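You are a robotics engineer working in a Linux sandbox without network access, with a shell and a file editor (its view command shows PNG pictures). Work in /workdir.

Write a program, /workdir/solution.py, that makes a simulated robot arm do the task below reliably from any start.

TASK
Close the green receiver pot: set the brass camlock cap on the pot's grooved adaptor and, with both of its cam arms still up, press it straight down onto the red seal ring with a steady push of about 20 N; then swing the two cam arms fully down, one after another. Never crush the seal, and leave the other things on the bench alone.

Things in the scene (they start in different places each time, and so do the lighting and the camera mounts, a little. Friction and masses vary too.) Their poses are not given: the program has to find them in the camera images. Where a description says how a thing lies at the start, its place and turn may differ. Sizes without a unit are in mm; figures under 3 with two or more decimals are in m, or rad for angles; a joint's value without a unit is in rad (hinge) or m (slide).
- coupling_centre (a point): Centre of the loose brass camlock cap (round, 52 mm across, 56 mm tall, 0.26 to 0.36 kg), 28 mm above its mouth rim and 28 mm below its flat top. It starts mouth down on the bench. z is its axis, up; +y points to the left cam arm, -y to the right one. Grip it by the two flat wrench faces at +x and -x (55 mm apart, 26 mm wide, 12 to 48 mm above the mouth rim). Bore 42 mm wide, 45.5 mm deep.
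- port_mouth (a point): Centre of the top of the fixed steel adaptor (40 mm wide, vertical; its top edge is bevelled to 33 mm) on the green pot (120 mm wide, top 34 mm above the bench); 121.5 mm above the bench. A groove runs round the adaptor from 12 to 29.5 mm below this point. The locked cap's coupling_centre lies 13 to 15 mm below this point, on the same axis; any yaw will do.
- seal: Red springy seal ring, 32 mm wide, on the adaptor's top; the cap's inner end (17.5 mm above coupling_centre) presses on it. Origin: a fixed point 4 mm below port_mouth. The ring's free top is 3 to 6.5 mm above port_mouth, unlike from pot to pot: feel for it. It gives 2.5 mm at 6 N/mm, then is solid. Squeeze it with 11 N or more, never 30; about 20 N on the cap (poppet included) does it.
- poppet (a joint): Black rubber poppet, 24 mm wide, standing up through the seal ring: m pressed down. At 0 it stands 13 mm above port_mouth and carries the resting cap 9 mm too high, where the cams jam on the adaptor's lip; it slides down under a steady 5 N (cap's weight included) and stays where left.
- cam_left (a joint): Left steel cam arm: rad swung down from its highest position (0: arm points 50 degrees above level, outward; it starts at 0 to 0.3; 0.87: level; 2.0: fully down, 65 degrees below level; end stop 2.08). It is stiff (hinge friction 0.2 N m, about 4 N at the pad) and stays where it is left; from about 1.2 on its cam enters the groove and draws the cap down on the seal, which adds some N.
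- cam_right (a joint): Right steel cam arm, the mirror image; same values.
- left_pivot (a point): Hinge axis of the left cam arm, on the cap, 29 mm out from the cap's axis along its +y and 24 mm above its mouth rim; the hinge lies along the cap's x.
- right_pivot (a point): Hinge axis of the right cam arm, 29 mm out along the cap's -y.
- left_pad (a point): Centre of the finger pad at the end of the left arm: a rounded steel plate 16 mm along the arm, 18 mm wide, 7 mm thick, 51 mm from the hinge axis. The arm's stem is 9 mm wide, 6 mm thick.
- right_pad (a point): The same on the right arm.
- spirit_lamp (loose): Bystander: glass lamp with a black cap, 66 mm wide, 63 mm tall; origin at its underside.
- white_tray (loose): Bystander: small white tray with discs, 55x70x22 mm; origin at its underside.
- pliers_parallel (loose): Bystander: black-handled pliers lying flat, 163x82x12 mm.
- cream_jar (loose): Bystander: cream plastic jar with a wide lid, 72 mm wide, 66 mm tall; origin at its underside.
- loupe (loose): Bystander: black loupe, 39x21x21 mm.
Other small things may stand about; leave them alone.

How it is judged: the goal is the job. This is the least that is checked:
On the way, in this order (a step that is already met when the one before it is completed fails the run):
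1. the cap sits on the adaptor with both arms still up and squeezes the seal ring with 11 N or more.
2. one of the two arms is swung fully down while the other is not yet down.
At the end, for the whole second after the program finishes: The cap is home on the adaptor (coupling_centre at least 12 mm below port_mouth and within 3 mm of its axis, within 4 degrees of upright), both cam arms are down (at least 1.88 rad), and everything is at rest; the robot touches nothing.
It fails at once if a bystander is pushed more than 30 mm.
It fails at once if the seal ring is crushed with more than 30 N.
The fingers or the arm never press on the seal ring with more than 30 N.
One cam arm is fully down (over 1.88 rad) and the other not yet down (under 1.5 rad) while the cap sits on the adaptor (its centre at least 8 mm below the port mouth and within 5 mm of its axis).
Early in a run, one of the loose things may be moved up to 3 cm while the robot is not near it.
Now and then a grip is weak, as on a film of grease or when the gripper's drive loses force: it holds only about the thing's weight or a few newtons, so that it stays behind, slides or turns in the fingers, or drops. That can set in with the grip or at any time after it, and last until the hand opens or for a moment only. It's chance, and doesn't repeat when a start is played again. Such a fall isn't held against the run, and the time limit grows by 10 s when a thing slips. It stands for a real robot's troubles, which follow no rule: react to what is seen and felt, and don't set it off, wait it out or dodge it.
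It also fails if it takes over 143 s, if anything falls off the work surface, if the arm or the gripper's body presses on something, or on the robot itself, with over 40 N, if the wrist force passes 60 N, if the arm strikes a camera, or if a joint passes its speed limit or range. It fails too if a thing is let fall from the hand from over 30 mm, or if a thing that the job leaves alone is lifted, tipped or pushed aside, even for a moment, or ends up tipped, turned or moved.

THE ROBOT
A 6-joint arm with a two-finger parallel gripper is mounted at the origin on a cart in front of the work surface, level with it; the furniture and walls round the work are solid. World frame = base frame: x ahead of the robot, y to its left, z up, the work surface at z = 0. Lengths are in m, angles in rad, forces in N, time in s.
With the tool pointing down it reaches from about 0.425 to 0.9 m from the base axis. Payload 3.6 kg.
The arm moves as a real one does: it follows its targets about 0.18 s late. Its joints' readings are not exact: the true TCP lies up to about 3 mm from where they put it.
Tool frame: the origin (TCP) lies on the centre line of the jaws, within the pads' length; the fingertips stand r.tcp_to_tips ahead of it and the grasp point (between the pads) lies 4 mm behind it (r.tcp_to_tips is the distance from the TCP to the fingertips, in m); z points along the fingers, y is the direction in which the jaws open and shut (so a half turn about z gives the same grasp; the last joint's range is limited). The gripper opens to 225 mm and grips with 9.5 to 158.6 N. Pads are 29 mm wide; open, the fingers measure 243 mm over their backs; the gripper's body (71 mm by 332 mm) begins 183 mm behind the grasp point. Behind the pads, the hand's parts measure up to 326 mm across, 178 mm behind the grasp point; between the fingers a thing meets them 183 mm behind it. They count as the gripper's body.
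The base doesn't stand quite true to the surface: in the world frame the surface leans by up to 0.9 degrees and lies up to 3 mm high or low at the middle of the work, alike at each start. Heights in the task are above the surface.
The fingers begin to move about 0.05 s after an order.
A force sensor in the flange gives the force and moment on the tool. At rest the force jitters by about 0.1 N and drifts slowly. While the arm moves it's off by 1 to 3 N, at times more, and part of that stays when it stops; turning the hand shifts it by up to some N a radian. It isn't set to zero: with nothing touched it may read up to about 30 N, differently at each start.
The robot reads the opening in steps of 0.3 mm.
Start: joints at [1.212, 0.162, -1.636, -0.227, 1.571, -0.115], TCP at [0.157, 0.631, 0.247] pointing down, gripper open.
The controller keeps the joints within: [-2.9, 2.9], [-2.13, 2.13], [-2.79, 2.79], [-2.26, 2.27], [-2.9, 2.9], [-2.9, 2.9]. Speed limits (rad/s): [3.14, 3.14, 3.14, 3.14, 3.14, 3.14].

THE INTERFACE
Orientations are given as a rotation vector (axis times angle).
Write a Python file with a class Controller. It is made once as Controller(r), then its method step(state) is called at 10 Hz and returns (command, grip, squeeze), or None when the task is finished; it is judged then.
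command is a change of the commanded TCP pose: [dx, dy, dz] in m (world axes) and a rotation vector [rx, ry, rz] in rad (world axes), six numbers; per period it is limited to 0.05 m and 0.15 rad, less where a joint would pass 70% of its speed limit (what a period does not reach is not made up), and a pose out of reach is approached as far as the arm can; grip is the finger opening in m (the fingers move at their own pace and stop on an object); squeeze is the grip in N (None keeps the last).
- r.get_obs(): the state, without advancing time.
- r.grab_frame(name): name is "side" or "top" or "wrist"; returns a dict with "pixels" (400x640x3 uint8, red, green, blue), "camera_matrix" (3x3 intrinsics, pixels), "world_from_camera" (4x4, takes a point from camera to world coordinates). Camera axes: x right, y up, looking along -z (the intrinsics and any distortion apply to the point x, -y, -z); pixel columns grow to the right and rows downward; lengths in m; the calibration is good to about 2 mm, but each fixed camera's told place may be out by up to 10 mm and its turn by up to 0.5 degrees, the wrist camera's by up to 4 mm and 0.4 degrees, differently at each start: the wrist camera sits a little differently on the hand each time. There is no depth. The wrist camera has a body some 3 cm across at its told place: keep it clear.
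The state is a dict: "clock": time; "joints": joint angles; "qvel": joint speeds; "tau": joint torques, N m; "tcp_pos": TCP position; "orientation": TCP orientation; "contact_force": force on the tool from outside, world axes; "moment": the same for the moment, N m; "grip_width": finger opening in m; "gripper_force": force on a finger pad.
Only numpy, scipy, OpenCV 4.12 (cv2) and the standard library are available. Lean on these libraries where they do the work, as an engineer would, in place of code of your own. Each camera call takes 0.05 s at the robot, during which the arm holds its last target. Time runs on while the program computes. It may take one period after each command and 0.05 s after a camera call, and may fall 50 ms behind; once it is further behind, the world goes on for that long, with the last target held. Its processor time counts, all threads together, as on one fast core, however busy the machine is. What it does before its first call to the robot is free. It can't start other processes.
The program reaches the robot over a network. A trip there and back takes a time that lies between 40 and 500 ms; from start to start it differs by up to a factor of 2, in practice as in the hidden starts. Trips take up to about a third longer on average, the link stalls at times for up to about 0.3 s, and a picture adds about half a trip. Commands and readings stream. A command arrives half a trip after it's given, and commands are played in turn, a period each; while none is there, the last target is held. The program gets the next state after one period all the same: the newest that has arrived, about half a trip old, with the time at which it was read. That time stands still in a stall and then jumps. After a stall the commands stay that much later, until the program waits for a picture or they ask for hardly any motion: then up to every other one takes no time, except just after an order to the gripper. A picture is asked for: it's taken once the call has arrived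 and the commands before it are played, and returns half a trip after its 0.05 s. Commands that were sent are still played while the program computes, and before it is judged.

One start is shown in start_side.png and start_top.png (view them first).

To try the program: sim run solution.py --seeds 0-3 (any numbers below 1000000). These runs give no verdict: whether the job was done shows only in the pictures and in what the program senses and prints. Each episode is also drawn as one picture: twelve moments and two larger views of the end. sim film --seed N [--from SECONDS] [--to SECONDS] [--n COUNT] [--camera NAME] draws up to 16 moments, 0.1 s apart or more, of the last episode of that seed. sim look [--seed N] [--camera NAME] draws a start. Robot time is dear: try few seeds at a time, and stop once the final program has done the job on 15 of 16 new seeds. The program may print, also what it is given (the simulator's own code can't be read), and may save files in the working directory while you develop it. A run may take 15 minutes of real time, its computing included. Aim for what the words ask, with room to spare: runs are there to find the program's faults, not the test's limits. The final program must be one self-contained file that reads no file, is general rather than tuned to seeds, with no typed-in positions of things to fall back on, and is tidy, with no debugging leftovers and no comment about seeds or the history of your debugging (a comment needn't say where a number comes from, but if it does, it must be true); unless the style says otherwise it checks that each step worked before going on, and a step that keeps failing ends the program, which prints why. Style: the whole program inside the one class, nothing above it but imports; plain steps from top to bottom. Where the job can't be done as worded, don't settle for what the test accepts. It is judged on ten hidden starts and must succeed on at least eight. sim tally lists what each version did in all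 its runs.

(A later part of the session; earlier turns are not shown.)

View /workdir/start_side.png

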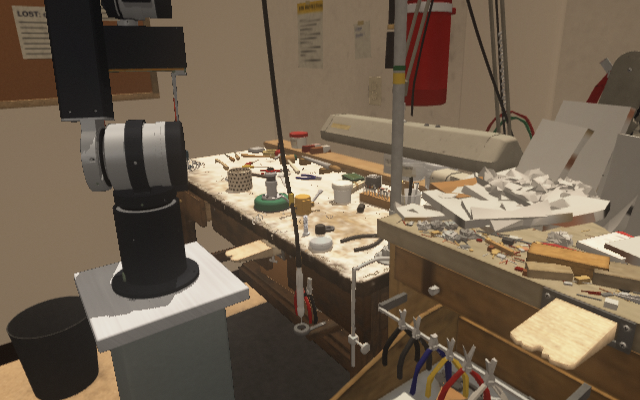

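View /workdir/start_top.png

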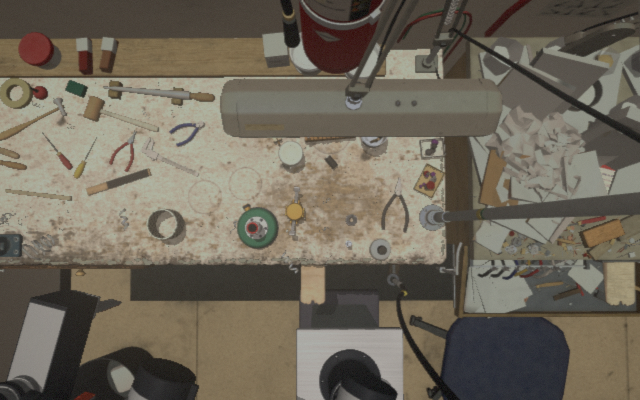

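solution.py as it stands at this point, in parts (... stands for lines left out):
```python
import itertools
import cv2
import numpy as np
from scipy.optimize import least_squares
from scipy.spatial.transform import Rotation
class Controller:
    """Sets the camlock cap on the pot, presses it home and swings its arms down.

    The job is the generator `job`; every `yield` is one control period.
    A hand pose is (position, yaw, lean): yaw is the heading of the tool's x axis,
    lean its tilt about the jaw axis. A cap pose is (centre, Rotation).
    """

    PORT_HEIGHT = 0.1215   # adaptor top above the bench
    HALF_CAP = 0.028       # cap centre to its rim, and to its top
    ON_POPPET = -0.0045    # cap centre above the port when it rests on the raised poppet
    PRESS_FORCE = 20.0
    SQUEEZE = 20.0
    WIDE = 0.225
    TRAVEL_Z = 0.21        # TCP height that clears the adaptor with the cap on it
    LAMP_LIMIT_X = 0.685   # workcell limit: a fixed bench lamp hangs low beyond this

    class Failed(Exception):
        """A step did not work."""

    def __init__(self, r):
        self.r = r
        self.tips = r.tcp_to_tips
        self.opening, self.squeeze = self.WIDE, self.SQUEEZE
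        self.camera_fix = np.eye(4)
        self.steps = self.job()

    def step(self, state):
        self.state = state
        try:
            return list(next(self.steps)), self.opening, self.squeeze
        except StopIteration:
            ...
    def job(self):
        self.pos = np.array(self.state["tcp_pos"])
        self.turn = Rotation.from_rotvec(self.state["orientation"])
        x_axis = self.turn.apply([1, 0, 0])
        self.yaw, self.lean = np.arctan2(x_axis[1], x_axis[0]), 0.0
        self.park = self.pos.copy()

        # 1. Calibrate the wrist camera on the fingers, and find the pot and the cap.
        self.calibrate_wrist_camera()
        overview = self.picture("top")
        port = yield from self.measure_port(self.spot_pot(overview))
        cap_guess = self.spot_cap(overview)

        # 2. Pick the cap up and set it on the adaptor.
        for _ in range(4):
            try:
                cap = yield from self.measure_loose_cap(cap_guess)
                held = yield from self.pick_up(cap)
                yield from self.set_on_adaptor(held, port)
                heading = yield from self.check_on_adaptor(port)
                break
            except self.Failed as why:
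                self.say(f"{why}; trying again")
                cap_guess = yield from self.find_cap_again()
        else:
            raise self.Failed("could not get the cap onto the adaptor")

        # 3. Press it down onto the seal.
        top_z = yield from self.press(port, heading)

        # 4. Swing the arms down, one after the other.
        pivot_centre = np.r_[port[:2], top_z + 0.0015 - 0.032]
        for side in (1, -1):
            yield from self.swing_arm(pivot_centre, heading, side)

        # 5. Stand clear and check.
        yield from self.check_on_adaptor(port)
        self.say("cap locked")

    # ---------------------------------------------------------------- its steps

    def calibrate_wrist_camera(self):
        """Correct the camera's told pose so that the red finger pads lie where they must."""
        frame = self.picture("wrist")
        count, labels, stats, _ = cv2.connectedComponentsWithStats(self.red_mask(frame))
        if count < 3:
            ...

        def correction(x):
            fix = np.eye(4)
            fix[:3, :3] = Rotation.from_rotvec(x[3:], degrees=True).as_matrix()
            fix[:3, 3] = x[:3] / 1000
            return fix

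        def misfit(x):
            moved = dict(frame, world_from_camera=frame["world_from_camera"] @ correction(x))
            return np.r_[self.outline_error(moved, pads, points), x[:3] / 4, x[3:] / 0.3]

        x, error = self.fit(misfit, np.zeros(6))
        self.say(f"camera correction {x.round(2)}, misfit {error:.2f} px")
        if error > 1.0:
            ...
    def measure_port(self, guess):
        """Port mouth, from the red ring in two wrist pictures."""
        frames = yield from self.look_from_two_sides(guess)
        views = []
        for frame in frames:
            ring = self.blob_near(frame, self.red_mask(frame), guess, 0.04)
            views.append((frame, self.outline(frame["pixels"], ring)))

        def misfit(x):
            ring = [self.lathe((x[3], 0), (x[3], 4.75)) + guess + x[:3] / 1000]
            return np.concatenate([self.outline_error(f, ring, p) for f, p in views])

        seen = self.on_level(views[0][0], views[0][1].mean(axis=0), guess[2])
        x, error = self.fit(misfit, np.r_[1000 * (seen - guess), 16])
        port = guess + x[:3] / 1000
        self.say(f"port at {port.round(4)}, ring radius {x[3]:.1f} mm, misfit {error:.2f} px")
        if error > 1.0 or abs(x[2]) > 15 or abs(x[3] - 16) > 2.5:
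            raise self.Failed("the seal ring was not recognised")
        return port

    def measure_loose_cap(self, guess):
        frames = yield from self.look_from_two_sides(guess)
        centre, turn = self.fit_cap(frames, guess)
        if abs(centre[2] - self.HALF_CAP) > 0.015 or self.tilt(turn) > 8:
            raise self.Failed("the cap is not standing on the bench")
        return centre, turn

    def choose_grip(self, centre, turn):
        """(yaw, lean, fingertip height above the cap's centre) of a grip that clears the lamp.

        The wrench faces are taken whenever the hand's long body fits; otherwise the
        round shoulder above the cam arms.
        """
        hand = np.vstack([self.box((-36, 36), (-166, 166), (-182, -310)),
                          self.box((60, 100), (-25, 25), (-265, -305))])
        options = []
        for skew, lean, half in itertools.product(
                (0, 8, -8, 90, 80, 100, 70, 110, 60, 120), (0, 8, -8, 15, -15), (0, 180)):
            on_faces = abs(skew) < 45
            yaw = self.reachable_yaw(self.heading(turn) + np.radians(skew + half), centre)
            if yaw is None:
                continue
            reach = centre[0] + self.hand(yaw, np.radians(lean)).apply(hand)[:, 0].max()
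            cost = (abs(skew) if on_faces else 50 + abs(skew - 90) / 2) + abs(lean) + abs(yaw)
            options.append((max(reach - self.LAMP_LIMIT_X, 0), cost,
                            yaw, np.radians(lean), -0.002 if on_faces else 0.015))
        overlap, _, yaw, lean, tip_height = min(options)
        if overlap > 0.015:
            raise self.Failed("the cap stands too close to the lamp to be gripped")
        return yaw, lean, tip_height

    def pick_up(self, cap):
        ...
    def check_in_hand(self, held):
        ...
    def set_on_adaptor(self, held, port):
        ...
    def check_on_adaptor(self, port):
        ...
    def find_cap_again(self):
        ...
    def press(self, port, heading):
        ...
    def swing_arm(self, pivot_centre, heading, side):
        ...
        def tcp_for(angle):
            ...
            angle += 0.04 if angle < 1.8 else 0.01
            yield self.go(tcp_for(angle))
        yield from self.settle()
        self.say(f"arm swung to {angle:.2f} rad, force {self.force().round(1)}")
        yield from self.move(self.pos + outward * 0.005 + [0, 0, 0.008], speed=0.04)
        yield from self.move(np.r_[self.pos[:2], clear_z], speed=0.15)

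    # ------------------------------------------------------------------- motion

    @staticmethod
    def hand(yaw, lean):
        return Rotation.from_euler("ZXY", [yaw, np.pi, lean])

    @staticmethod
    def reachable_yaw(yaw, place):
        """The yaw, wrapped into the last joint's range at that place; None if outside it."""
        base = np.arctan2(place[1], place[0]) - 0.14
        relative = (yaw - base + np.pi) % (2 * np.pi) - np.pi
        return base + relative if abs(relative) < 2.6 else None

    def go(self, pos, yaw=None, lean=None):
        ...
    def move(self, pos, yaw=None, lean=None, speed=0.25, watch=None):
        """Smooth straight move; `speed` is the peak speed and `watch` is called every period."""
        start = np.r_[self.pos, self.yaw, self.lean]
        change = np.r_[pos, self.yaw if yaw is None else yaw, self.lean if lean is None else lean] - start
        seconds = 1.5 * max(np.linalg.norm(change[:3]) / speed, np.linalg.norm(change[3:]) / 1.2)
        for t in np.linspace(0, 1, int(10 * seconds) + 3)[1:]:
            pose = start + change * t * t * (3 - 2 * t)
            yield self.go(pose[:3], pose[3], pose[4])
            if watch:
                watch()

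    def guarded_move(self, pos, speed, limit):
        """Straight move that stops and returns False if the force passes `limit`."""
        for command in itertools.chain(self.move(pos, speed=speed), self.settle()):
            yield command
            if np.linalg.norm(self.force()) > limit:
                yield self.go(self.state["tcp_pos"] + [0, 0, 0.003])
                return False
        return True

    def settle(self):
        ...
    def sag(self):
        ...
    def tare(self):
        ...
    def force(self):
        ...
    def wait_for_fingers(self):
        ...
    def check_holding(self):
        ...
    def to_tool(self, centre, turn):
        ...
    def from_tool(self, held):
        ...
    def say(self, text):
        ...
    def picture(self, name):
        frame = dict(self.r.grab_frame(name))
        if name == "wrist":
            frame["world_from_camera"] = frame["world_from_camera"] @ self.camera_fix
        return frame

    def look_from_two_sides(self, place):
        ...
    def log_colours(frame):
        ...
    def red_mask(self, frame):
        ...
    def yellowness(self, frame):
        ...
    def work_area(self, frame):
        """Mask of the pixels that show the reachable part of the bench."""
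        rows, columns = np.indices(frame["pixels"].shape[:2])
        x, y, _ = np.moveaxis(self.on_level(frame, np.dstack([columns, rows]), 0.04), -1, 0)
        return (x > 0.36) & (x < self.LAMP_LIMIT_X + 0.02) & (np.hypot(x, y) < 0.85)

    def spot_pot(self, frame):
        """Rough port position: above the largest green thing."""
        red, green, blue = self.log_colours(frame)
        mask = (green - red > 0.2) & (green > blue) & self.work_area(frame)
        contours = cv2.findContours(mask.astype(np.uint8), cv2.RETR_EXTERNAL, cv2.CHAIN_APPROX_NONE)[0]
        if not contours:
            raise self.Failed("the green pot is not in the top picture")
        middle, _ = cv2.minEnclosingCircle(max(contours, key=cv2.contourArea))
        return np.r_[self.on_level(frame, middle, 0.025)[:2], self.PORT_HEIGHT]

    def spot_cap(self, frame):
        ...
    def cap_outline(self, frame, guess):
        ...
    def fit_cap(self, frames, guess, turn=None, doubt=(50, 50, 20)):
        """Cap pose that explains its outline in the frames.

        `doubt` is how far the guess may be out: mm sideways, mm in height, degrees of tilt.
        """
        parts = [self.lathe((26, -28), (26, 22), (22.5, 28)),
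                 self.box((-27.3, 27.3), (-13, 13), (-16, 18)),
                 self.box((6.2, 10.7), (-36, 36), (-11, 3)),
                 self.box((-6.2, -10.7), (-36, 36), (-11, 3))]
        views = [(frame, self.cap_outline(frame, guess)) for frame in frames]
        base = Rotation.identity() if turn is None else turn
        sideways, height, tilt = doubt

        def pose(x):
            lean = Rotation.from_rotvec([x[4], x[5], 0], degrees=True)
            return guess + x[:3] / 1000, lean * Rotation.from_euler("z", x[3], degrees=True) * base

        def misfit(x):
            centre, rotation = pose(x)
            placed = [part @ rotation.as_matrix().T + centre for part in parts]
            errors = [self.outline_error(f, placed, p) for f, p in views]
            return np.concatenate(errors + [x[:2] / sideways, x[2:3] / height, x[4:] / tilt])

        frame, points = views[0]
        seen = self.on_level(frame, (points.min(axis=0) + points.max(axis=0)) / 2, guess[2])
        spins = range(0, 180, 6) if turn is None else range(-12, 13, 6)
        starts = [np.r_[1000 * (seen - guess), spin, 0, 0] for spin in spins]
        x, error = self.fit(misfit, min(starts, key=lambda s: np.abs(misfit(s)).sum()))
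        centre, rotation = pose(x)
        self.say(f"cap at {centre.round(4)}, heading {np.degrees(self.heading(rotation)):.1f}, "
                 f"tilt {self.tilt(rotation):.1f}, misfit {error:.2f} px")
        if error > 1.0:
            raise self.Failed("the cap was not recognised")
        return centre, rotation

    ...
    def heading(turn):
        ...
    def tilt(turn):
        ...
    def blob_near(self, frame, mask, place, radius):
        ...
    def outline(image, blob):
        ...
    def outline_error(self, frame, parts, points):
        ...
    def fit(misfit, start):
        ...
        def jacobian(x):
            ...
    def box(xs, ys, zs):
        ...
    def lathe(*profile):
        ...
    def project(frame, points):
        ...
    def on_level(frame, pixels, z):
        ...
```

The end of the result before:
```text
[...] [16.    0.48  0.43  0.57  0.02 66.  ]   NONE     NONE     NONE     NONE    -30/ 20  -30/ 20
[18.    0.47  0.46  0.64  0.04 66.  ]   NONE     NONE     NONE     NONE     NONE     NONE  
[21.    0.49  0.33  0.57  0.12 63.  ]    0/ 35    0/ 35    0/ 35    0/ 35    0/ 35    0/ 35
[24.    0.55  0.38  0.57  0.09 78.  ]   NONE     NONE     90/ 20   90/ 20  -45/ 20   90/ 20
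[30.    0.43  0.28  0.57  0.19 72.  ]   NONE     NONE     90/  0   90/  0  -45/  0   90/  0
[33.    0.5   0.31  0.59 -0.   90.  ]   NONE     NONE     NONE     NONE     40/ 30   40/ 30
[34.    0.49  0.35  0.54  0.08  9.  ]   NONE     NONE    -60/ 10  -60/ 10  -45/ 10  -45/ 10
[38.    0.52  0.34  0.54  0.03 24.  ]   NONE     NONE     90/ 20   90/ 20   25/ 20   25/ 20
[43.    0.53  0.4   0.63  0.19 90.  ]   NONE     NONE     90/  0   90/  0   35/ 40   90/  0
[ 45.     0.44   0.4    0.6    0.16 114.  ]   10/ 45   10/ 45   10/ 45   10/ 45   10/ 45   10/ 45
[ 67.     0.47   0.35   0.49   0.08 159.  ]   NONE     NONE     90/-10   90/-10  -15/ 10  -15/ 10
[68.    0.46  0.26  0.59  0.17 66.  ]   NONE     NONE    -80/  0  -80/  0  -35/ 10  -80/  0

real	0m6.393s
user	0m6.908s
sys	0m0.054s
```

```bash
cd /workdir; cat > edit1.py <<'E'
s=open('solution.py').read()
def between(a,b,new):
    global s
    i=s.index(a);j=s.index(b,i);s=s[:i]+new+s[j:]
between('    PORT_HEIGHT','    class Failed','''    PORT_HEIGHT = 0.1215   # adaptor top above the bench
    HALF_CAP = 0.028       # cap centre to its rim, and to its top
    ON_POPPET = -0.0045    # cap centre above the port when it rests on the raised poppet
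    CARRY = 0.056          # cap centre above the port while it is carried
    PRESS_FORCE = 20.0
    SQUEEZE = 20.0
    WIDE = 0.225
    TRAVEL_Z = 0.2         # TCP height that clears the adaptor with the cap on it

    # Fixed furniture of the workcell that the arm must keep clear of, as polylines.
    FLEX_SHAFT = [[(0.283, -0.137, 0.16), (0.283, -0.108, 0.26), (0.283, -0.085, 0.41),
                   (0.283, -0.070, 0.57), (0.283, -0.058, 0.75), (0.283, -0.058, 0.9)]]
    POLE = [[(0.486, -0.24, 0.0), (0.486, -0.25, 0.8)]]
    BENCH_LAMP = [[(x, -0.38, z), (x, 0.345, z)] for x, z in
                  [(0.69, 0.185), (0.69, 0.23), (0.69, 0.275), (0.74, 0.275), (0.79, 0.275)]]
    LAMP_ARM = [[(0.735, 0.0, 0.28), (0.76, -0.01, 0.35), (0.8, -0.05, 0.6)]]

''')
s=s.replace('''        self.camera_fix = np.eye(4)
''','''        self.camera_fix = np.eye(4)
        self.furniture = np.vstack([
            np.linspace(a, b, int(np.linalg.norm(np.subtract(a, b)) / 0.015) + 2)
            for line in self.FLEX_SHAFT + self.POLE + self.BENCH_LAMP + self.LAMP_ARM
            for a, b in zip(line, line[1:])])
''',1)
between('        # 2. Pick the cap','    # ---------------------------------------------------------------- its','''        # 2. Pick the cap up and set it on the adaptor.
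        for _ in range(4):
            try:
                cap = yield from self.measure_loose_cap(cap_guess)
                held = yield from self.pick_up(cap, port)
                yield from self.set_on_adaptor(held, port)
                heading = yield from self.check_on_adaptor(port)
                break
            except self.Failed as why:
                self.say(f"{why}; trying again")
                cap_guess = yield from self.find_cap_again()
        else:
            raise self.Failed("could not get the cap onto the adaptor")

        # 3. Press it down onto the seal.
        top_z = yield from self.press(port)

        # 4. Swing the arms down, one after the other.
        between_pivots = np.r_[port[:2], top_z + 0.0015 - 0.032]
        for direction in (heading + np.pi, heading):
            yield from self.swing_arm(between_pivots, direction)

        # 5. Stand clear and check.
        yield from self.check_on_adaptor(port)
        self.say("cap locked")

''')
between('        def misfit(x):\n            ring','    def measure_loose_cap','''        def twist(degrees):
            """A turn about the tool's axis, as seen from the camera; it takes up the last joint's offset."""
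            tool = np.eye(4)
            tool[:3, :3], tool[:3, 3] = self.turn.as_matrix(), self.state["tcp_pos"]
            camera = np.linalg.inv(tool) @ frames[-1]["world_from_camera"]
            spin = np.eye(4)
            spin[:3, :3] = Rotation.from_euler("z", degrees, degrees=True).as_matrix()
            return np.linalg.inv(camera) @ spin @ camera

        def misfit(x):
            ring = [self.lathe((x[3], 0), (x[3], 4.75)) + guess + x[:3] / 1000]
            fix = twist(x[4])
            return np.concatenate([self.outline_error(self.moved(f, fix), ring, p) for f, p in views])

        seen = self.on_level(views[0][0], views[0][1].mean(axis=0), guess[2])
        x, error = self.fit(misfit, np.r_[1000 * (seen - guess), 16, 0])
        port = guess + x[:3] / 1000
        self.say(f"port at {port.round(4)}, ring radius {x[3]:.1f} mm, twist {x[4]:.2f}, misfit {error:.2f} px")
        if error > 1.0 or abs(x[2]) > 15 or abs(x[3] - 16) > 2.5:
            raise self.Failed("the seal ring was not recognised")
        self.camera_fix = self.camera_fix @ twist(x[4])
        return port

''')
s=s.replace('''            moved = dict(frame, world_from_camera=frame["world_from_camera"] @ correction(x))
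            return np.r_[self.outline_error(moved, pads, points), x[:3] / 4, x[3:] / 0.3]''','''            errors = self.outline_error(self.moved(frame, correction(x)), pads, points)
            return np.r_[errors, x[:3] / 4, x[3:] / 0.3]''')
between('    def choose_grip','    # ------------------------------------------------------------------- motion','''    def pick_up(self, cap, port):
        """Grip the cap and lift it a little. Returns its pose in the tool frame."""
        centre, turn = cap
        yaw, lean, to_tcp, opening = self.choose_grip(centre, turn, port)

        # Look again from just above, then go down round it.
        self.opening = 0.085
        yield from self.travel(centre + to_tcp + [0, 0, 0.15], yaw, lean)
        yield from self.move(centre + to_tcp + [0, 0, 0.065])
        yield from self.tare()
        centre, turn = self.fit_cap([self.picture("wrist")], centre, turn, (20, 0.2, 1))
        grasp = centre + to_tcp - self.sag()
        self.opening = opening
        yield from self.move(grasp + [0, 0, 0.055], speed=0.1)
        if not (yield from self.guarded_move(grasp, 0.05, 10)):
            raise self.Failed("the fingers met something on the way down to the cap")

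        self.opening = 0.04
        yield from self.wait_for_fingers()
        self.say(f"closed to {1000 * self.state['grip_width']:.1f} mm with {self.state['gripper_force']:.1f} N")
        self.check_holding()

        # Lift a little and see whether it came along.
        held = self.to_tool(centre, turn)
        yield from self.move(grasp + [0, 0, 0.02], speed=0.06)
        held = yield from self.look_at_held_cap(held)
        lifted, turn = self.from_tool(held)
        if lifted[2] - centre[2] < 0.014 or self.tilt(turn) > 6:
            yield from self.move(self.pos - [0, 0, max(lifted[2] - centre[2] - 0.003, 0)], speed=0.04)
            raise self.Failed("the cap has slipped in the fingers")
        return held

    def look_at_held_cap(self, held):
        """The cap's pose in the tool frame, seen afresh."""
        yield from self.settle()
        self.check_holding()
        expected, turn = self.from_tool(held)
        centre, turn = self.fit_cap([self.picture("wrist")], expected, turn, (10, 5, 2))
        self.say(f"in hand: shifted {(1000 * (centre - expected)).round(1)} mm")
        return self.to_tool(centre, turn)

    def set_on_adaptor(self, held, port):
        """Carry the cap over, lower it onto the poppet and let go."""
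        goal, yaw = self.choose_placing(held, self.lean, port)
        if goal is None:
            raise self.Failed("there is no room to set the cap on the adaptor")
        yield from self.move(np.r_[self.pos[:2], goal[2]], watch=self.check_holding)
        yield from self.travel(goal, yaw, self.lean, watch=self.check_holding)

        held = yield from self.look_at_held_cap(held)
        centre, turn = self.from_tool(held)
        offset = port + [0, 0, self.HALF_CAP + 0.008] - centre
        yield from self.move(self.pos + offset * [1, 1, 0])
        yield from self.move(self.pos + offset * [0, 0, 1], speed=0.04)
        yield from self.tare()

        bottom = self.pos[2] + self.ON_POPPET - self.HALF_CAP - 0.008
        while self.pos[2] > bottom:
            force = self.force()
            if force[2] > 10:
                break
            side = force[:2] - np.clip(force[:2], -2, 2)
            yield self.go(self.pos + np.r_[np.clip(side * 1e-5, -1e-4, 1e-4), -0.0012])
        yield from self.settle()
        short = self.state["tcp_pos"][2] - bottom
        self.say(f"lowered to {1000 * short:.1f} mm above the poppet, force {self.force().round(1)}")
        yield from self.let_go()

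    def let_go(self):
        """Open the fingers a little and rise."""
        self.opening = max(self.state["grip_width"], 0.052) + 0.007
        yield from self.wait_for_fingers()
        yield from self.move(np.r_[self.pos[:2], max(self.pos[2], self.TRAVEL_Z)], speed=0.15)

    def check_on_adaptor(self, port):
        """Look at the cap on the pot. Returns the heading of its arms."""
        self.opening = 0.1
        above = np.r_[port[:2], self.TRAVEL_Z]
        yield from self.travel(above, self.nearest_yaw(0.0, above), 0.0)
        yield from self.settle()
        centre, turn = self.fit_cap([self.picture("wrist")], port + [0, 0, self.ON_POPPET])
        self.say(f"cap {(1000 * (centre - port)).round(1)} mm from the port")
        if np.linalg.norm((centre - port)[:2]) > 0.005 or centre[2] > port[2] + 0.012:
            raise self.Failed("the cap is not on the adaptor")
        return self.heading(turn) % np.pi

    def find_cap_again(self):
        yield from self.let_go()
        yield from self.travel(self.park, 0.0, 0.0)
        yield from self.settle()
        return self.spot_cap(self.picture("top"))

    def press(self, port):
        """Push on the cap's flat top with the closed fingertips. Returns the top's height."""
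        self.opening = 0.0
        yield from self.wait_for_fingers()
        yield from self.move(port + [0, 0, self.ON_POPPET + self.HALF_CAP + self.tips + 0.004], speed=0.08)
        yield from self.tare()
        sag = self.sag()[2]
        steady = 0
        while steady < 15:
            push = self.force()[2]
            z = self.state["tcp_pos"][2] - sag
            if z < port[2] + self.tips + 0.004:
                raise self.Failed("the seal was not felt")
            if push < 6:
                down = np.clip(self.pos[2] - (z - 0.0015), 0, 0.0004)
            else:
                down = np.clip((self.PRESS_FORCE - push) * 4e-6, -2e-4, 1e-4)
            steady = steady + 1 if abs(push - self.PRESS_FORCE) < 1.5 else 0
            yield self.go(self.pos - [0, 0, down])
        top_z = self.state["tcp_pos"][2] - self.tips
        self.say(f"pressed with {push:.1f} N, cap top {1000 * (top_z - port[2]):.1f} mm above the port")
        yield from self.move(self.pos + [0, 0, 0.03], speed=0.05)
        return top_z

    def tcp_on_arm(self, between_pivots, direction, angle):
        """Where the closed fingertips bear on the pad of the arm that is swung down by `angle`."""
        rise = np.radians(50) - angle
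        along = np.array([np.cos(rise), np.sin(rise)])
        if rise > 0:   # the flat fingertip rides on the end of the pad
            out, up = 55.5 * along + [2, 3.5]
        else:          # its inner edge bears on the pad's face
            out, up = 48.5 * along + 3.5 * np.array([-along[1], along[0]]) + [9, 0]
        offset = np.r_[(29 + out) * np.array([np.cos(direction), np.sin(direction)]), up] / 1000
        return between_pivots + offset + [0, 0, self.tips]

    def swing_arm(self, between_pivots, direction):
        """Lead one arm's pad down its arc with the closed fingertips until it meets its stop."""
        between_pivots = between_pivots - self.sag()
        start = self.tcp_on_arm(between_pivots, direction, 0)
        above = start + [0, 0, 0.016]
        yield from self.travel(above, self.nearest_yaw(direction + np.pi / 2, above), 0.0)
        yield from self.move(start + [0, 0, 0.006], speed=0.06)
        yield from self.tare()
        yield from self.move(start, speed=0.03)
        angle = 0.0
        while angle < 2.15 and np.linalg.norm(self.force()) < 18:
            angle += 0.04 if angle < 1.8 else 0.01
            yield self.go(self.tcp_on_arm(between_pivots, direction, angle))
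        yield from self.settle()
        self.say(f"arm swung to {angle:.2f} rad, force {self.force().round(1)}")
        yield from self.move(self.pos + [0.005 * np.cos(direction), 0.005 * np.sin(direction), 0.008], speed=0.04)
        yield from self.move(np.r_[self.pos[:2], above[2]], speed=0.15)

    # ----------------------------------------------------------------- planning

    def choose_grip(self, centre, turn, port):
        """(yaw, lean, TCP's offset from the cap's centre, opening) of the best grip there is room for.

        Square on the wrench faces is best, leaning the hand as need be. Where the lamp or
        the flex shaft rules that out, the jaws are skewed, onto the faces' edges or the round shoulder.
        """
        def cost(grip):
            skew, lean, half = abs(grip[0]), abs(grip[1]), grip[2]
            kind = 2 * skew if skew <= 10 else 65 + skew if skew < 60 else 75 + (90 - skew) / 2
            return kind + lean + abs(yaw_of(grip))

        def yaw_of(grip):
            return self.wrap_yaw(heading + np.radians(grip[0] + grip[2]), centre)

        heading = self.heading(turn)
        grips = sorted(itertools.product(range(-85, 91, 5), range(-40, 41, 5), (0, 180)), key=cost)
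        adaptor = np.vstack([self.lathe((20, z)) + port for z in (10, -20, -50)])[::3]
        for margin in (0.012, 0.005):
            for grip in grips:
                skew, yaw, lean = np.radians(grip[0]), yaw_of(grip), np.radians(grip[1])
                hand = self.hand(yaw, lean)
                to_tips = hand.apply([0, 0, self.tips])
                if self.clearance(centre - to_tips + [0, 0, 0.008], yaw, lean, adaptor) < margin:
                    continue
                opening = 0.07 if abs(grip[0]) < 60 else 0.059
                height = self.lowest_tip_height(skew, lean, opening)
                if height is None:
                    continue
                to_tcp = [0, 0, height] - to_tips
                if any(self.clearance(centre + to_tcp + [0, 0, up], yaw, lean, adaptor) < margin
                       for up in (0.15, 0, 0.05, 0.1)):
                    continue
                held = hand.inv().apply(-to_tcp), hand.inv() * turn
                if self.choose_placing(held, lean, port)[0] is not None:
                    self.say(f"grip: {grip[0]} deg off the wrench faces, lean {grip[1]} deg, "
                             f"tips {1000 * height:.0f} mm above the centre")
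                    return yaw, lean, to_tcp, opening
        raise self.Failed("there is no room for the hand to grip the cap")

    def lowest_tip_height(self, skew, lean, opening):
        """Lowest fingertip height above the cap's centre that spares its raised arms and their lugs."""
        rise = np.radians(50)
        points = [(x, 29 + s * np.cos(rise) - 3 * np.sin(rise), -4 + s * np.sin(rise) + 3 * np.cos(rise))
                  for s in range(0, 60, 2) for x in ((-4.5, 0, 4.5) if s < 43 else (-9, 0, 9))]
        points = np.vstack([np.array(points) / 1000, self.box((-10.7, 10.7), (30, 36), (3,))])
        axes = self.hand(np.pi / 2 + skew, lean).as_matrix()
        inner, outer = 0.026, opening / 2 + 0.009
        for height in np.arange(-0.002, 0.0175, 0.001):
            fingers = [([0, 0, height] + axes @ [0, side * (inner + outer) / 2, -0.06], axes,
                        (0.0145, (outer - inner) / 2, 0.06)) for side in (1, -1)]
            if self.distance(points, fingers) > 0.0015:
                return height
        return None

    def choose_placing(self, held, lean, port):
        """(TCP position, yaw) that holds the cap over the port with room to swing its arms afterwards."""
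        between_pivots = port - [0, 0, 0.018]
        arms_in_hand = self.heading(self.hand(0, lean) * held[1])
        for swerve in (0, 10, -10, 20, -20, 35, -35, 50, -50, 70, -70, 90):
            heading = np.radians(90 + swerve)
            pushes = [self.tcp_on_arm(between_pivots, direction, angle)
                      for direction in (heading, heading + np.pi) for angle in (0, 1, 2)]
            if any(self.clearance(p, self.wrap_yaw(heading - np.pi / 2, p), 0) < 0.012 for p in pushes):
                continue
            yaws = [self.wrap_yaw(heading - arms_in_hand + half, port) for half in (0, np.pi)]
            for yaw in sorted(yaws, key=lambda y: abs(y - self.yaw)):
                goal = port + [0, 0, self.CARRY] - self.hand(yaw, lean).apply(held[0])
                if all(self.clearance(goal - [0, 0, down], yaw, lean) > 0.01 for down in (0, 0.03, 0.062)):
                    return goal, yaw
        return None, None

    def nearest_yaw(self, yaw, pos):
        """The yaw or its half turn, whichever is nearer and has room, for the upright hand."""
        yaws = [self.wrap_yaw(yaw + half, pos) for half in (0, np.pi)]
        return min(yaws, key=lambda y: (self.clearance(pos, y, 0) < 0.01, abs(y - self.yaw)))

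    @staticmethod
    def wrap_yaw(yaw, place):
        """The yaw, counted from the middle of the last joint's range at that place."""
        middle = np.arctan2(place[1], place[0]) - 0.14
        return middle + (yaw - middle + np.pi) % (2 * np.pi) - np.pi

    def clearance(self, pos, yaw, lean, also=None):
        """Least distance of arm, hand and wrist camera from the furniture; -1 if out of reach."""
        shoulder_z, upper_arm, forearm, wrist_link, offset, tool = 0.28, 0.4294, 0.3445, 0.2409, 0.0748, 0.38
        axes = self.hand(yaw, lean).as_matrix()
        wrist = pos - tool * axes[:, 2]
        base = np.arctan2(wrist[1], wrist[0]) - np.arcsin(offset / max(np.hypot(*wrist[:2]), offset))
        plane = Rotation.from_euler("z", base).as_matrix()
        ahead, left, up = plane.T
        link = np.cross(axes[:, 2], left)
        link /= np.linalg.norm(link)
        housing = wrist - offset * left - wrist_link * link
        out, high = housing @ ahead, housing[2] - shoulder_z
        span = np.hypot(out, high)
        if not 0.19 < span < 0.76:
            return -1
        shoulder = np.arctan2(out, high) - np.arccos((span**2 + upper_arm**2 - forearm**2) / (2 * span * upper_arm))
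        elbow = (shoulder_z + upper_arm * np.cos(shoulder)) * up + upper_arm * np.sin(shoulder) * ahead
        along = (housing - elbow) / forearm
        if along @ link < np.cos(2.1) or axes[:, 0] @ link < np.cos(2.78):   # range of joints 4 and 6
            return -1
        boxes = [(elbow, plane, (0.075, 0.09, 0.075)),
                 ((elbow + housing) / 2, np.c_[along, left, np.cross(along, left)], (0.172, 0.037, 0.04)),
                 (housing + 0.015 * left, plane, (0.057, 0.097, 0.057)),
                 (wrist - 0.1 * link, np.c_[link, left, np.cross(link, left)], (0.14, 0.04, 0.04)),
                 (pos + axes @ [0, 0, -0.25], axes, (0.036, 0.166, 0.068)),
                 (pos + axes @ [0.08, 0, -0.285], axes, (0.022, 0.025, 0.022)),
                 (pos + axes @ [0, 0, -0.09], axes, (0.015, 0.052, 0.1))]
        return self.distance(self.furniture if also is None else np.vstack([self.furniture, also]), boxes)

    @staticmethod
    def distance(points, boxes):
        """Least distance from points to boxes given as (middle, axes, half sizes)."""
        gaps = [np.maximum(np.abs((points - middle) @ axes) - half, 0) for middle, axes, half in boxes]
        return np.sqrt((np.square(gaps).sum(axis=2)).min())

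''')
between('    @staticmethod\n    def reachable_yaw','    def go(','')
s=s.replace("np.linalg.norm(change[3:]) / 1.2)","abs(change[3]) / 1.3, abs(change[4]) / 0.6)")
s=s.replace('''    def guarded_move(''','''    def travel(self, pos, yaw, lean, watch=None):
        """Move above the bench by the simplest route that keeps clear of the furniture."""
        start, goal = np.r_[self.pos, self.yaw, self.lean], np.r_[pos, yaw, lean]
        open_space = [0.5, 0.33, max(start[2], goal[2])]
        arrive, leave = np.r_[open_space, start[3:]], np.r_[open_space, goal[3:]]
        routes = [[], [np.r_[start[:3], goal[3:]]], [np.r_[goal[:3], start[3:]]],
                  [leave], [arrive], [arrive, leave]]
        margin = min(0.015, *(self.clearance(p[:3], *p[3:]) - 0.002 for p in (start, goal)))
        for route in routes:
            legs = zip([start] + route, route + [goal])
            if all(self.clearance(p[:3], *p[3:]) > max(margin, 0) for a, b in legs for p in np.linspace(a, b, 20)):
                for pose in route + [goal]:
                    yield from self.move(pose[:3], *pose[3:], watch=watch)
                return
        raise self.Failed("there is no clear route for the arm")

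    def guarded_move(''')
between('        frame = dict(self.r.grab_frame(name))','    @staticmethod\n    def log_colours','''        frame = self.r.grab_frame(name)
        return self.moved(frame, self.camera_fix) if name == "wrist" else frame

    @staticmethod
    def moved(frame, fix):
        return dict(frame, world_from_camera=frame["world_from_camera"] @ fix)

    def look_from_two_sides(self, place):
        """Two wrist pictures of a place, 10 cm apart and as near to it as the furniture allows."""
        self.opening = self.WIDE
        second = np.array([np.clip(place[0] - 0.05, 0.45, 0.545), place[1] - 0.05, self.TRAVEL_Z - 0.02])
        while self.clearance(second, 0, 0) < 0.025 and second[1] < place[1] + 0.25:
            second[1] += 0.01
        frames = []
        for pos in (second + [0, 0.1, 0], second):
            yield from self.travel(pos, 0.0, 0.0)
            yield from self.settle()
            frames.append(self.picture("wrist"))
        return frames

''')
s=s.replace("return (x > 0.36) & (x < self.LAMP_LIMIT_X + 0.02) & (np.hypot(x, y) < 0.85)","return (x > 0.35) & (x < 0.7) & (y > -0.2) & (y < 0.6)")
s=s.replace("spins = range(0, 180, 6) if turn is None else range(-12, 13, 6)\n        starts = [np.r_[1000 * (seen - guess), spin, 0, 0] for spin in spins]","starts = [np.r_[1000 * (seen - guess), spin, 0, 0] for spin in range(-90, 90, 6)]")
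open('solution.py','w').write(s)
E
python3 edit1.py; cat > t_plan.py <<'E'
import numpy as np,time,sys
from scipy.spatial.transform import Rotation as R
from solution import Controller
class Rr: tcp_to_tips=.008
c=Controller(Rr());D=np.load('dist.npy');rng=np.random.default_rng(0);bad=0;N=0
def setp(p,y,l): c.pos=np.array(p);c.yaw=y;c.lean=l;c.turn=c.hand(y,l)
for rep in range(int(sys.argv[1])):
  for d in D:
    d=d.copy();N+=1
    if rep: d[3:5]+=rng.uniform(-.02,.02,2);d[5]=rng.uniform(0,180)
    msg=[];c.say=msg.append;c.state={'clock':0};port=np.r_[d[1:3],.123];cen=np.r_[d[3:5],.028];turn=R.from_euler('z',d[5]-90,degrees=True)
    try:
        setp([.157,.63,.246],1.33,0);n=[]
        for place in (port,cen):
            second=np.array([np.clip(place[0]-.05,.45,.545),place[1]-.05,.18])
            while c.clearance(second,0,0)<.025: second[1]+=.01
            for p in (second+[0,.1,0],second): list(c.travel(p,0,0))
        t=time.time();yaw,lean,to,op=c.choose_grip(cen,turn,port);t=time.time()-t
        n.append(len(list(c.travel(cen+to+[0,0,.15],yaw,lean))));H=c.hand(yaw,lean);held=H.inv().apply(-to),H.inv()*turn
        g,y=c.choose_placing(held,lean,port);setp(np.r_[c.pos[:2],g[2]],yaw,lean);n.append(len(list(c.travel(g,y,lean))));h=c.heading(c.turn*held[1])%np.pi
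        setp(np.r_[c.pos[:2],max(.2,c.pos[2]-.06)],y,lean);a=np.r_[port[:2],.2];n.append(len(list(c.travel(a,c.nearest_yaw(0,a),0))))
        for dr in (h+np.pi,h):
            a=c.tcp_on_arm(port-[0,0,.018],dr,0)+[0,0,.016];n.append(len(list(c.travel(a,c.nearest_yaw(dr+np.pi/2,a),0))))
        if rep==0: print(d.round(2),msg[0][5:].replace('deg off the wrench faces','').replace('mm above the centre',''),round(t,2),n,round(np.degrees(h)))
    except c.Failed as e: bad+=1;print(d.round(3),'FAIL',e,msg,n)
print(bad,N)
E
python3 t_plan.py 4
```

```text
[0.00e+00 4.40e-01 3.50e-01 5.00e-01 1.10e-01 1.14e+02]  0 , lean 5 deg, tips -2  0.01 [15, 16, 20, 6, 10] 90
[1.0e+00 5.3e-01 3.1e-01 5.5e-01 6.0e-02 7.2e+01]  -80 , lean 15 deg, tips 14  0.08 [16, 22, 8, 6, 10] 90
[2.00e+00 4.60e-01 3.20e-01 5.70e-01 1.00e-01 1.26e+02]  0 , lean 25 deg, tips -2  0.02 [12, 16, 20, 6, 10] 90
[ 3.     0.592  0.258  0.51   0.073 63.   ] FAIL there is no clear route for the arm ['grip: 0 deg off the wrench faces, lean 15 deg, tips -2 mm above the centre'] [21]
[4.0e+00 4.8e-01 3.3e-01 6.3e-01 3.0e-02 9.9e+01]  40 , lean 35 deg, tips -2  0.24 [17, 21, 17, 6, 10] 90
[ 5.    0.56  0.3   0.46  0.15 87.  ]  0 , lean 0 deg, tips -2  0.01 [19, 13, 20, 38, 10] 90
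[  6.     0.45   0.32   0.55   0.16 126.  ]  0 , lean 15 deg, tips -2  0.01 [12, 13, 20, 6, 10] 90
[ 7.    0.45  0.38  0.51  0.25 18.  ]  0 , lean 0 deg, tips -2  0.01 [6, 16, 20, 6, 10] 90
[  8.     0.47   0.31   0.5    0.13 123.  ]  0 , lean 0 deg, tips -2  0.01 [13, 12, 20, 6, 10] 90
[ 9.    0.51  0.38  0.59  0.08 18.  ]  -10 , lean -5 deg, tips -2  0.02 [11, 20, 18, 6, 10] 90
[1.0e+01 5.7e-01 2.6e-01 6.0e-01 5.0e-02 9.3e+01]  90 , lean -5 deg, tips 15  0.05 [13, 14, 4, 6, 10] 90
[ 11.     0.48   0.43   0.48   0.25 150.  ]  0 , lean 0 deg, tips -2  0.01 [8, 14, 20, 6, 10] 90
[1.20e+01 5.90e-01 2.60e-01 5.90e-01 5.00e-02 1.26e+02]  0 , lean 35 deg, tips -2  0.03 [17, 14, 18, 6, 10] 100
[13.    0.44  0.38  0.47  0.19 63.  ]  0 , lean 0 deg, tips -2  0.01 [14, 13, 20, 6, 10] 90
[1.4e+01 4.7e-01 3.9e-01 6.4e-01 7.0e-02 8.4e+01]  90 , lean 5 deg, tips 15  0.05 [13, 23, 4, 6, 10] 90
[15.    0.57  0.35  0.53 -0.   18.  ]  0 , lean 15 deg, tips -2  0.01 [19, 38, 20, 6, 10] 90
[1.6e+01 4.8e-01 4.3e-01 5.7e-01 2.0e-02 6.6e+01]  -85 , lean 20 deg, tips 15  0.09 [20, 27, 10, 6, 10] 90
[ 17.     0.57   0.29   0.49   0.15 102.  ]  0 , lean 0 deg, tips -2  0.01 [17, 11, 20, 6, 10] 90
[1.8e+01 4.7e-01 4.6e-01 6.4e-01 4.0e-02 6.6e+01]  -65 , lean 0 deg, tips 17  0.06 [11, 29, 7, 6, 10] 90
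[1.90e+01 5.80e-01 3.50e-01 4.70e-01 1.10e-01 1.44e+02]  0 , lean 5 deg, tips -2  0.01 [9, 17, 20, 6, 10] 90
[2.00e+01 4.90e-01 2.70e-01 4.90e-01 1.30e-01 1.41e+02]  0 , lean 0 deg, tips -2  0.01 [9, 12, 20, 6, 10] 90
[21.    0.49  0.33  0.57  0.12 63.  ]  -5 , lean 30 deg, tips -2  0.03 [20, 22, 19, 6, 10] 90
[22.    0.56  0.39  0.48  0.24 84.  ]  0 , lean 0 deg, tips -2  0.01 [18, 12, 20, 6, 10] 90
[2.30e+01 6.00e-01 3.30e-01 5.70e-01 1.60e-01 1.62e+02]  0 , lean 0 deg, tips -2  0.01 [5, 16, 20, 6, 10] 90
[24.    0.55  0.38  0.57  0.09 78.  ]  90 , lean -5 deg, tips 15  0.05 [29, 19, 4, 6, 10] 90
[2.5e+01 4.6e-01 2.0e-01 5.2e-01 5.0e-02 6.9e+01]  -10 , lean 20 deg, tips -2  0.03 [21, 11, 18, 6, 10] 90
[ 26.     0.46   0.34   0.51   0.22 165.  ]  0 , lean 0 deg, tips -2  0.01 [6, 17, 20, 6, 10] 90
[27.    0.5   0.38  0.51  0.2  60.  ]  0 , lean 0 deg, tips -2  0.01 [14, 12, 20, 6, 10] 90
[28.    0.47  0.35  0.51  0.11 42.  ]  0 , lean -5 deg, tips -2  0.01 [10, 16, 20, 6, 10] 90
[ 29.     0.49   0.36   0.53   0.21 132.  ]  0 , lean 0 deg, tips -2  0.01 [11, 11, 20, 6, 10] 90
[30.    0.43  0.28  0.57  0.19 72.  ]  90 , lean 0 deg, tips 15  0.05 [6, 11, 2, 6, 10] 90
[3.10e+01 5.93e-01 3.14e-01 4.84e-01 5.80e-02 7.20e+01] FAIL there is no clear route for the arm ['grip: 0 deg off the wrench faces, lean 10 deg, tips -2 mm above the centre'] [16]
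[32.    0.48  0.41  0.56  0.24 21.  ]  0 , lean 0 deg, tips -2  0.01 [6, 15, 20, 6, 10] 90
[33.    0.5   0.31  0.59 -0.   90.  ]  40 , lean 35 deg, tips -2  0.26 [17, 21, 17, 6, 10] 90
[34.    0.49  0.35  0.54  0.08  9.  ]  0 , lean 15 deg, tips -2  0.01 [15, 36, 20, 6, 10] 90
[ 35.     0.45   0.41   0.4    0.21 117.  ]  0 , lean 0 deg, tips -2  0.01 [14, 14, 20, 6, 10] 90
[ 36.     0.43   0.3    0.6    0.22 168.  ]  0 , lean 0 deg, tips -2  0.01 [6, 17, 20, 6, 10] 90
[37.     0.509  0.412  0.519  0.093 57.   ] FAIL there is no clear route for the arm ['grip: 0 deg off the wrench faces, lean 15 deg, tips -2 mm above the centre'] [19]
[3.8e+01 5.2e-01 3.4e-01 5.4e-01 3.0e-02 2.4e+01]  0 , lean 15 deg, tips -2  0.01 [17, 35, 20, 6, 10] 90
[39.    0.43  0.42  0.54  0.25  9.  ]  0 , lean 0 deg, tips -2  0.01 [6, 18, 20, 6, 10] 90
[40.    0.55  0.36  0.46  0.2  15.  ]  0 , lean 0 deg, tips -2  0.01 [5, 17, 20, 6, 10] 90
[ 41.     0.51   0.37   0.45   0.18 162.  ]  0 , lean 0 deg, tips -2  0.01 [5, 16, 20, 6, 10] 90
[42.    0.47  0.37  0.5   0.2  60.  ]  0 , lean 0 deg, tips -2  0.01 [14, 12, 20, 6, 10] 90
[43.    0.53  0.4   0.63  0.19 90.  ]  90 , lean 0 deg, tips 15  0.05 [7, 15, 2, 6, 10] 90
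[4.40e+01 5.64e-01 2.09e-01 4.73e-01 6.10e-02 1.35e+02] FAIL there is no clear route for the arm ['grip: 0 deg off the wrench faces, lean 5 deg, tips -2 mm above the centre'] [11]
[ 45.     0.44   0.4    0.6    0.16 114.  ]  80 , lean 0 deg, tips 16  0.05 [5, 19, 4, 6, 10] 90
[4.60e+01 5.19e-01 2.34e-01 4.58e-01 7.00e-03 5.70e+01] FAIL there is no clear route for the arm [] []
[4.7e+01 4.5e-01 4.1e-01 5.9e-01 1.0e-02 1.2e+02]  5 , lean 35 deg, tips -2  0.04 [17, 27, 19, 6, 10] 90
[48.    0.5   0.31  0.58  0.19 24.  ]  0 , lean 0 deg, tips -2  0.01 [6, 15, 20, 6, 10] 90
[ 49.     0.59   0.31   0.44   0.17 144.  ]  0 , lean 0 deg, tips -2  0.01 [9, 14, 20, 6, 10] 90
[ 50.     0.57   0.33   0.5    0.22 108.  ]  0 , lean 0 deg, tips -2  0.01 [16, 10, 20, 6, 10] 90
[5.10e+01 4.70e-01 2.80e-01 5.70e-01 4.00e-02 1.17e+02]  0 , lean 35 deg, tips -2  0.03 [17, 17, 20, 6, 10] 90
[5.20e+01 5.10e-01 4.00e-01 5.10e-01 1.10e-01 1.53e+02]  0 , lean 5 deg, tips -2  0.01 [7, 19, 20, 6, 10] 90
[5.30e+01 5.40e-01 3.50e-01 5.40e-01 1.00e-01 1.26e+02]  0 , lean 10 deg, tips -2  0.01 [12, 17, 20, 6, 10] 90
[5.40e+01 5.40e-01 4.10e-01 5.70e-01 5.00e-02 1.14e+02]  0 , lean 40 deg, tips -2  0.03 [19, 23, 20, 6, 10] 90
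[55.    0.62  0.32  0.52  0.24 81.  ]  0 , lean 15 deg, tips -2  0.01 [18, 9, 20, 6, 10] 90
[56.    0.48  0.31  0.47  0.12 48.  ]  0 , lean 0 deg, tips -2  0.01 [11, 13, 20, 38, 10] 90
[ 57.     0.5    0.4    0.44   0.12 105.  ]  0 , lean 0 deg, tips -2  0.01 [17, 19, 20, 6, 10] 90
[ 5.8e+01  4.7e-01  3.3e-01  5.5e-01 -1.0e-02  1.2e+02]  0 , lean 25 deg, tips -2  0.02 [26, 22, 20, 6, 10] 90
[59.    0.46  0.25  0.57  0.17  0.  ]  0 , lean 0 deg, tips -2  0.01 [5, 20, 20, 6, 10] 90
[6.00e+01 4.50e-01 2.90e-01 4.80e-01 1.10e-01 1.59e+02]  0 , lean 5 deg, tips -2  0.01 [6, 15, 20, 6, 10] 90
[ 61.     0.61   0.35   0.4    0.22 138.  ]  0 , lean 0 deg, tips -2  0.01 [10, 16, 20, 6, 10] 90
[ 62.     0.62   0.31   0.52   0.22 171.  ]  0 , lean 0 deg, tips -2  0.01 [6, 18, 20, 6, 10] 90
[63.    0.52  0.4   0.47  0.17 30.  ]  0 , lean 0 deg, tips -2  0.01 [8, 16, 20, 6, 10] 90
[6.40e+01 4.60e-01 4.20e-01 6.00e-01 1.20e-01 1.23e+02]  5 , lean 35 deg, tips -2  0.04 [17, 21, 19, 6, 10] 90
[65.    0.44  0.34  0.59  0.12 27.  ]  -10 , lean 0 deg, tips -2  0.01 [5, 18, 18, 6, 10] 90
[6.60e+01 5.77e-01 2.46e-01 4.47e-01 7.30e-02 1.32e+02] FAIL there is no clear route for the arm [] []
[6.70e+01 4.72e-01 3.51e-01 4.87e-01 8.40e-02 1.59e+02] FAIL there is no clear route for the arm [] []
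[68.    0.46  0.26  0.59  0.17 66.  ]  -85 , lean 0 deg, tips 15  0.05 [5, 11, 3, 6, 10] 90
[6.90e+01 4.80e-01 3.20e-01 5.80e-01 1.70e-01 1.71e+02]  0 , lean 0 deg, tips -2  0.01 [5, 18, 20, 6, 10] 90
[4.00000e+00 4.77000e-01 3.28000e-01 6.41000e-01 1.60000e-02 1.31338e+02] FAIL there is no room for the hand to grip the cap [] []
[10.     0.569  0.26   0.605  0.048 24.317] FAIL there is no clear route for the arm ['grip: -15 deg off the wrench faces, lean 0 deg, tips -2 mm above the centre'] []
[3.10000e+01 5.93000e-01 3.14000e-01 4.99000e-01 7.80000e-02 1.72298e+02] FAIL there is no clear route for the arm [] []
[34.     0.494  0.353  0.548  0.092 47.903] FAIL there is no clear route for the arm ['grip: 0 deg off the wrench faces, lean 20 deg, tips -2 mm above the centre'] [17]
[3.80000e+01 5.24000e-01 3.41000e-01 5.50000e-01 3.30000e-02 1.67239e+02] FAIL there is no clear route for the arm ['grip: 0 deg off the wrench faces, lean 15 deg, tips -2 mm above the centre'] [17]
[44.     0.564  0.209  0.485  0.064 51.916] FAIL there is no clear route for the arm [] []
[4.600e+01 5.190e-01 2.340e-01 4.770e-01 1.000e-03 9.947e+01] FAIL there is no clear route for the arm [] []
[66.     0.577  0.246  0.466  0.076 57.543] FAIL there is no clear route for the arm [] []
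[67.     0.472  0.351  0.475  0.091 35.119] FAIL there is no clear route for the arm [] []
[12.     0.586  0.258  0.601  0.066 11.749] FAIL there is no clear route for the arm ['grip: 0 deg off the wrench faces, lean 0 deg, tips -2 mm above the centre'] []
[1.4000e+01 4.7500e-01 3.9500e-01 6.6100e-01 8.4000e-02 8.7396e+01] FAIL there is no clear route for the arm ['grip: 90 deg off the wrench faces, lean 10 deg, tips 16 mm above the centre'] [16]
[1.5000e+01 5.7000e-01 3.4700e-01 5.2700e-01 1.3000e-02 1.5627e+01] FAIL there is no clear route for the arm ['grip: 0 deg off the wrench faces, lean 10 deg, tips -2 mm above the centre'] [16]
[3.8000e+01 5.2400e-01 3.4100e-01 5.4700e-01 2.5000e-02 3.1574e+01] FAIL there is no clear route for the arm ['grip: 0 deg off the wrench faces, lean 15 deg, tips -2 mm above the centre'] [18]
[4.40000e+01 5.64000e-01 2.09000e-01 4.82000e-01 6.70000e-02 1.10041e+02] FAIL there is no clear route for the arm [] []
[4.60000e+01 5.19000e-01 2.34000e-01 4.54000e-01 2.60000e-02 1.66274e+02] FAIL there is no clear route for the arm [] []
[6.60000e+01 5.77000e-01 2.46000e-01 4.34000e-01 7.60000e-02 1.72514e+02] FAIL there is no clear route for the arm [] []
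[3.10000e+01 5.93000e-01 3.14000e-01 4.90000e-01 4.80000e-02 1.68171e+02] FAIL there is no clear route for the arm ['grip: 0 deg off the wrench faces, lean 5 deg, tips -2 mm above the centre'] [5]
[3.40e+01 4.94e-01 3.53e-01 5.22e-01 5.60e-02 7.81e+01] FAIL there is no clear route for the arm ['grip: -80 deg off the wrench faces, lean 10 deg, tips 14 mm above the centre'] [14]
[37.     0.509  0.412  0.53   0.106 46.719] FAIL there is no clear route for the arm ['grip: 0 deg off the wrench faces, lean 15 deg, tips -2 mm above the centre'] [16]
[3.8000e+01 5.2400e-01 3.4100e-01 5.2500e-01 2.0000e-02 7.7808e+01] FAIL there is no clear route for the arm ['grip: 90 deg off the wrench faces, lean 10 deg, tips 16 mm above the centre'] [16]
[4.40000e+01 5.64000e-01 2.09000e-01 4.65000e-01 5.00000e-02 1.17138e+02] FAIL there is no clear route for the arm ['grip: 0 deg off the wrench faces, lean 5 deg, tips -2 mm above the centre'] [14]
[4.60000e+01 5.19000e-01 2.34000e-01 4.65000e-01 9.00000e-03 1.13123e+02] FAIL there is no clear route for the arm [] []
[52.     0.512  0.4    0.525  0.11  69.456] FAIL there is no clear route for the arm ['grip: 0 deg off the wrench faces, lean 25 deg, tips -2 mm above the centre'] [15]
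[6.60000e+01 5.77000e-01 2.46000e-01 4.33000e-01 8.30000e-02 1.20371e+02] FAIL there is no clear route for the arm [] []
[6.70000e+01 4.72000e-01 3.51000e-01 4.84000e-01 7.00000e-02 1.19463e+02] FAIL there is no clear route for the arm [] []
32 280
```

```bash
cd /workdir; cat > edit2.py <<'E'
s=open('solution.py').read()
def between(a,b,new):
    global s
    i=s.index(a);j=s.index(b,i);s=s[:i]+new+s[j:]
between('        open_space = [0.5','        raise self.Failed("there is no clear route','''        margin = max(min(0.012, *(self.clearance(p[:3], *p[3:]) - 0.003 for p in (start, goal))), 0.001)

        def clear(a, b):
            poses = np.linspace(a, b, int(np.linalg.norm((b - a) * [1, 1, 1, 0.15, 0.4]) / 0.012) + 2)
            return all(self.clearance(p[:3], *p[3:]) >= margin for p in poses[1:-1])

        # Besides the direct way: turn the hand at either end, or at a place to the left of the tighter end.
        x, y = min(start, goal, key=lambda p: p[1])[:2]
        places = [start[:3], goal[:3]] + [(x + dx, y + dy, max(start[2], goal[2])) for dy in (0.06, 0.12, 0.2)
                                          for dx in (0, -0.04, 0.04, -0.08)]
        arrive = [np.r_[place, start[3:]] for place in places]
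        leave = [np.r_[place, goal[3:]] for place in places]
        routes = [[]] + [[via] for pair in zip(arrive, leave) for via in pair] + list(map(list, zip(arrive, leave)))
        for route in routes:
            if all(clear(a, b) for a, b in zip([start] + route, route + [goal])):
                for pose in route + [goal]:
                    yield from self.move(pose[:3], *pose[3:], watch=watch)
                return
''')
between('        second = np.array([np.clip','        frames = []','''        second = np.array([np.clip(place[0] - 0.05, 0.45, 0.545), max(place[1], 0.25), self.TRAVEL_Z - 0.02])
        while second[1] > place[1] - 0.05 and self.clearance(second - [0, 0.01, 0], 0, 0) > 0.025:
            second[1] -= 0.01
''')
s=s.replace("key=lambda y: (self.clearance(pos, y, 0) < 0.01, abs(y - self.yaw)))","key=lambda y: (min(self.clearance(pos, y + d, 0) for d in (-0.2, 0.2)) < 0.01,\n                                        abs(y - self.yaw)))")
open('solution.py','w').write(s)
s=open('t_plan.py').read()
between("            second=np","            for p in (second","""            second=np.array([np.clip(place[0]-.05,.45,.545),max(place[1],.25),.18])
            while second[1]>place[1]-.05 and c.clearance(second-[0,.01,0],0,0)>.025: second[1]-=.01
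""")
s=s.replace("if rep==0: print","if max(n)>35 or t>.5: print").replace("class Rr","np.set_printoptions(suppress=True)\nclass Rr")
open('t_plan.py','w').write(s)
E
python3 edit2.py; time python3 t_plan.py 6
```

```text
[37.    0.51  0.41  0.52  0.09 57.  ]  0 , lean 15 deg, tips -2  0.01 [19, 23, 20, 38, 10] 90
[  4.      0.477   0.328   0.641   0.016 131.338] FAIL there is no room for the hand to grip the cap [] []
[37.    0.51  0.41  0.5   0.1   2.88]  0 , lean 10 deg, tips -2  0.01 [6, 20, 20, 38, 10] 90
[51.    0.47  0.28  0.56  0.02  3.22]  0 , lean 15 deg, tips -2  0.01 [18, 36, 20, 6, 10] 90
[62.    0.62  0.31  0.53  0.2  76.65]  -5 , lean 35 deg, tips -2  0.04 [17, 40, 21, 6, 10] 90
[16.    0.48  0.43  0.57  0.03 39.07]  0 , lean 25 deg, tips -2  0.02 [22, 38, 20, 6, 10] 90
[37.    0.51  0.41  0.53  0.11 46.72]  0 , lean 15 deg, tips -2  0.01 [16, 22, 20, 38, 10] 90
[ 34.     0.49   0.35   0.55   0.08 176.08]  5 , lean 15 deg, tips -2  0.01 [15, 37, 19, 6, 10] 90
[37.    0.51  0.41  0.52  0.1  35.94]  0 , lean 15 deg, tips -2  0.01 [15, 32, 20, 38, 10] 90
1 420

real	0m31.957s
user	0m32.263s
sys	0m0.094s
```

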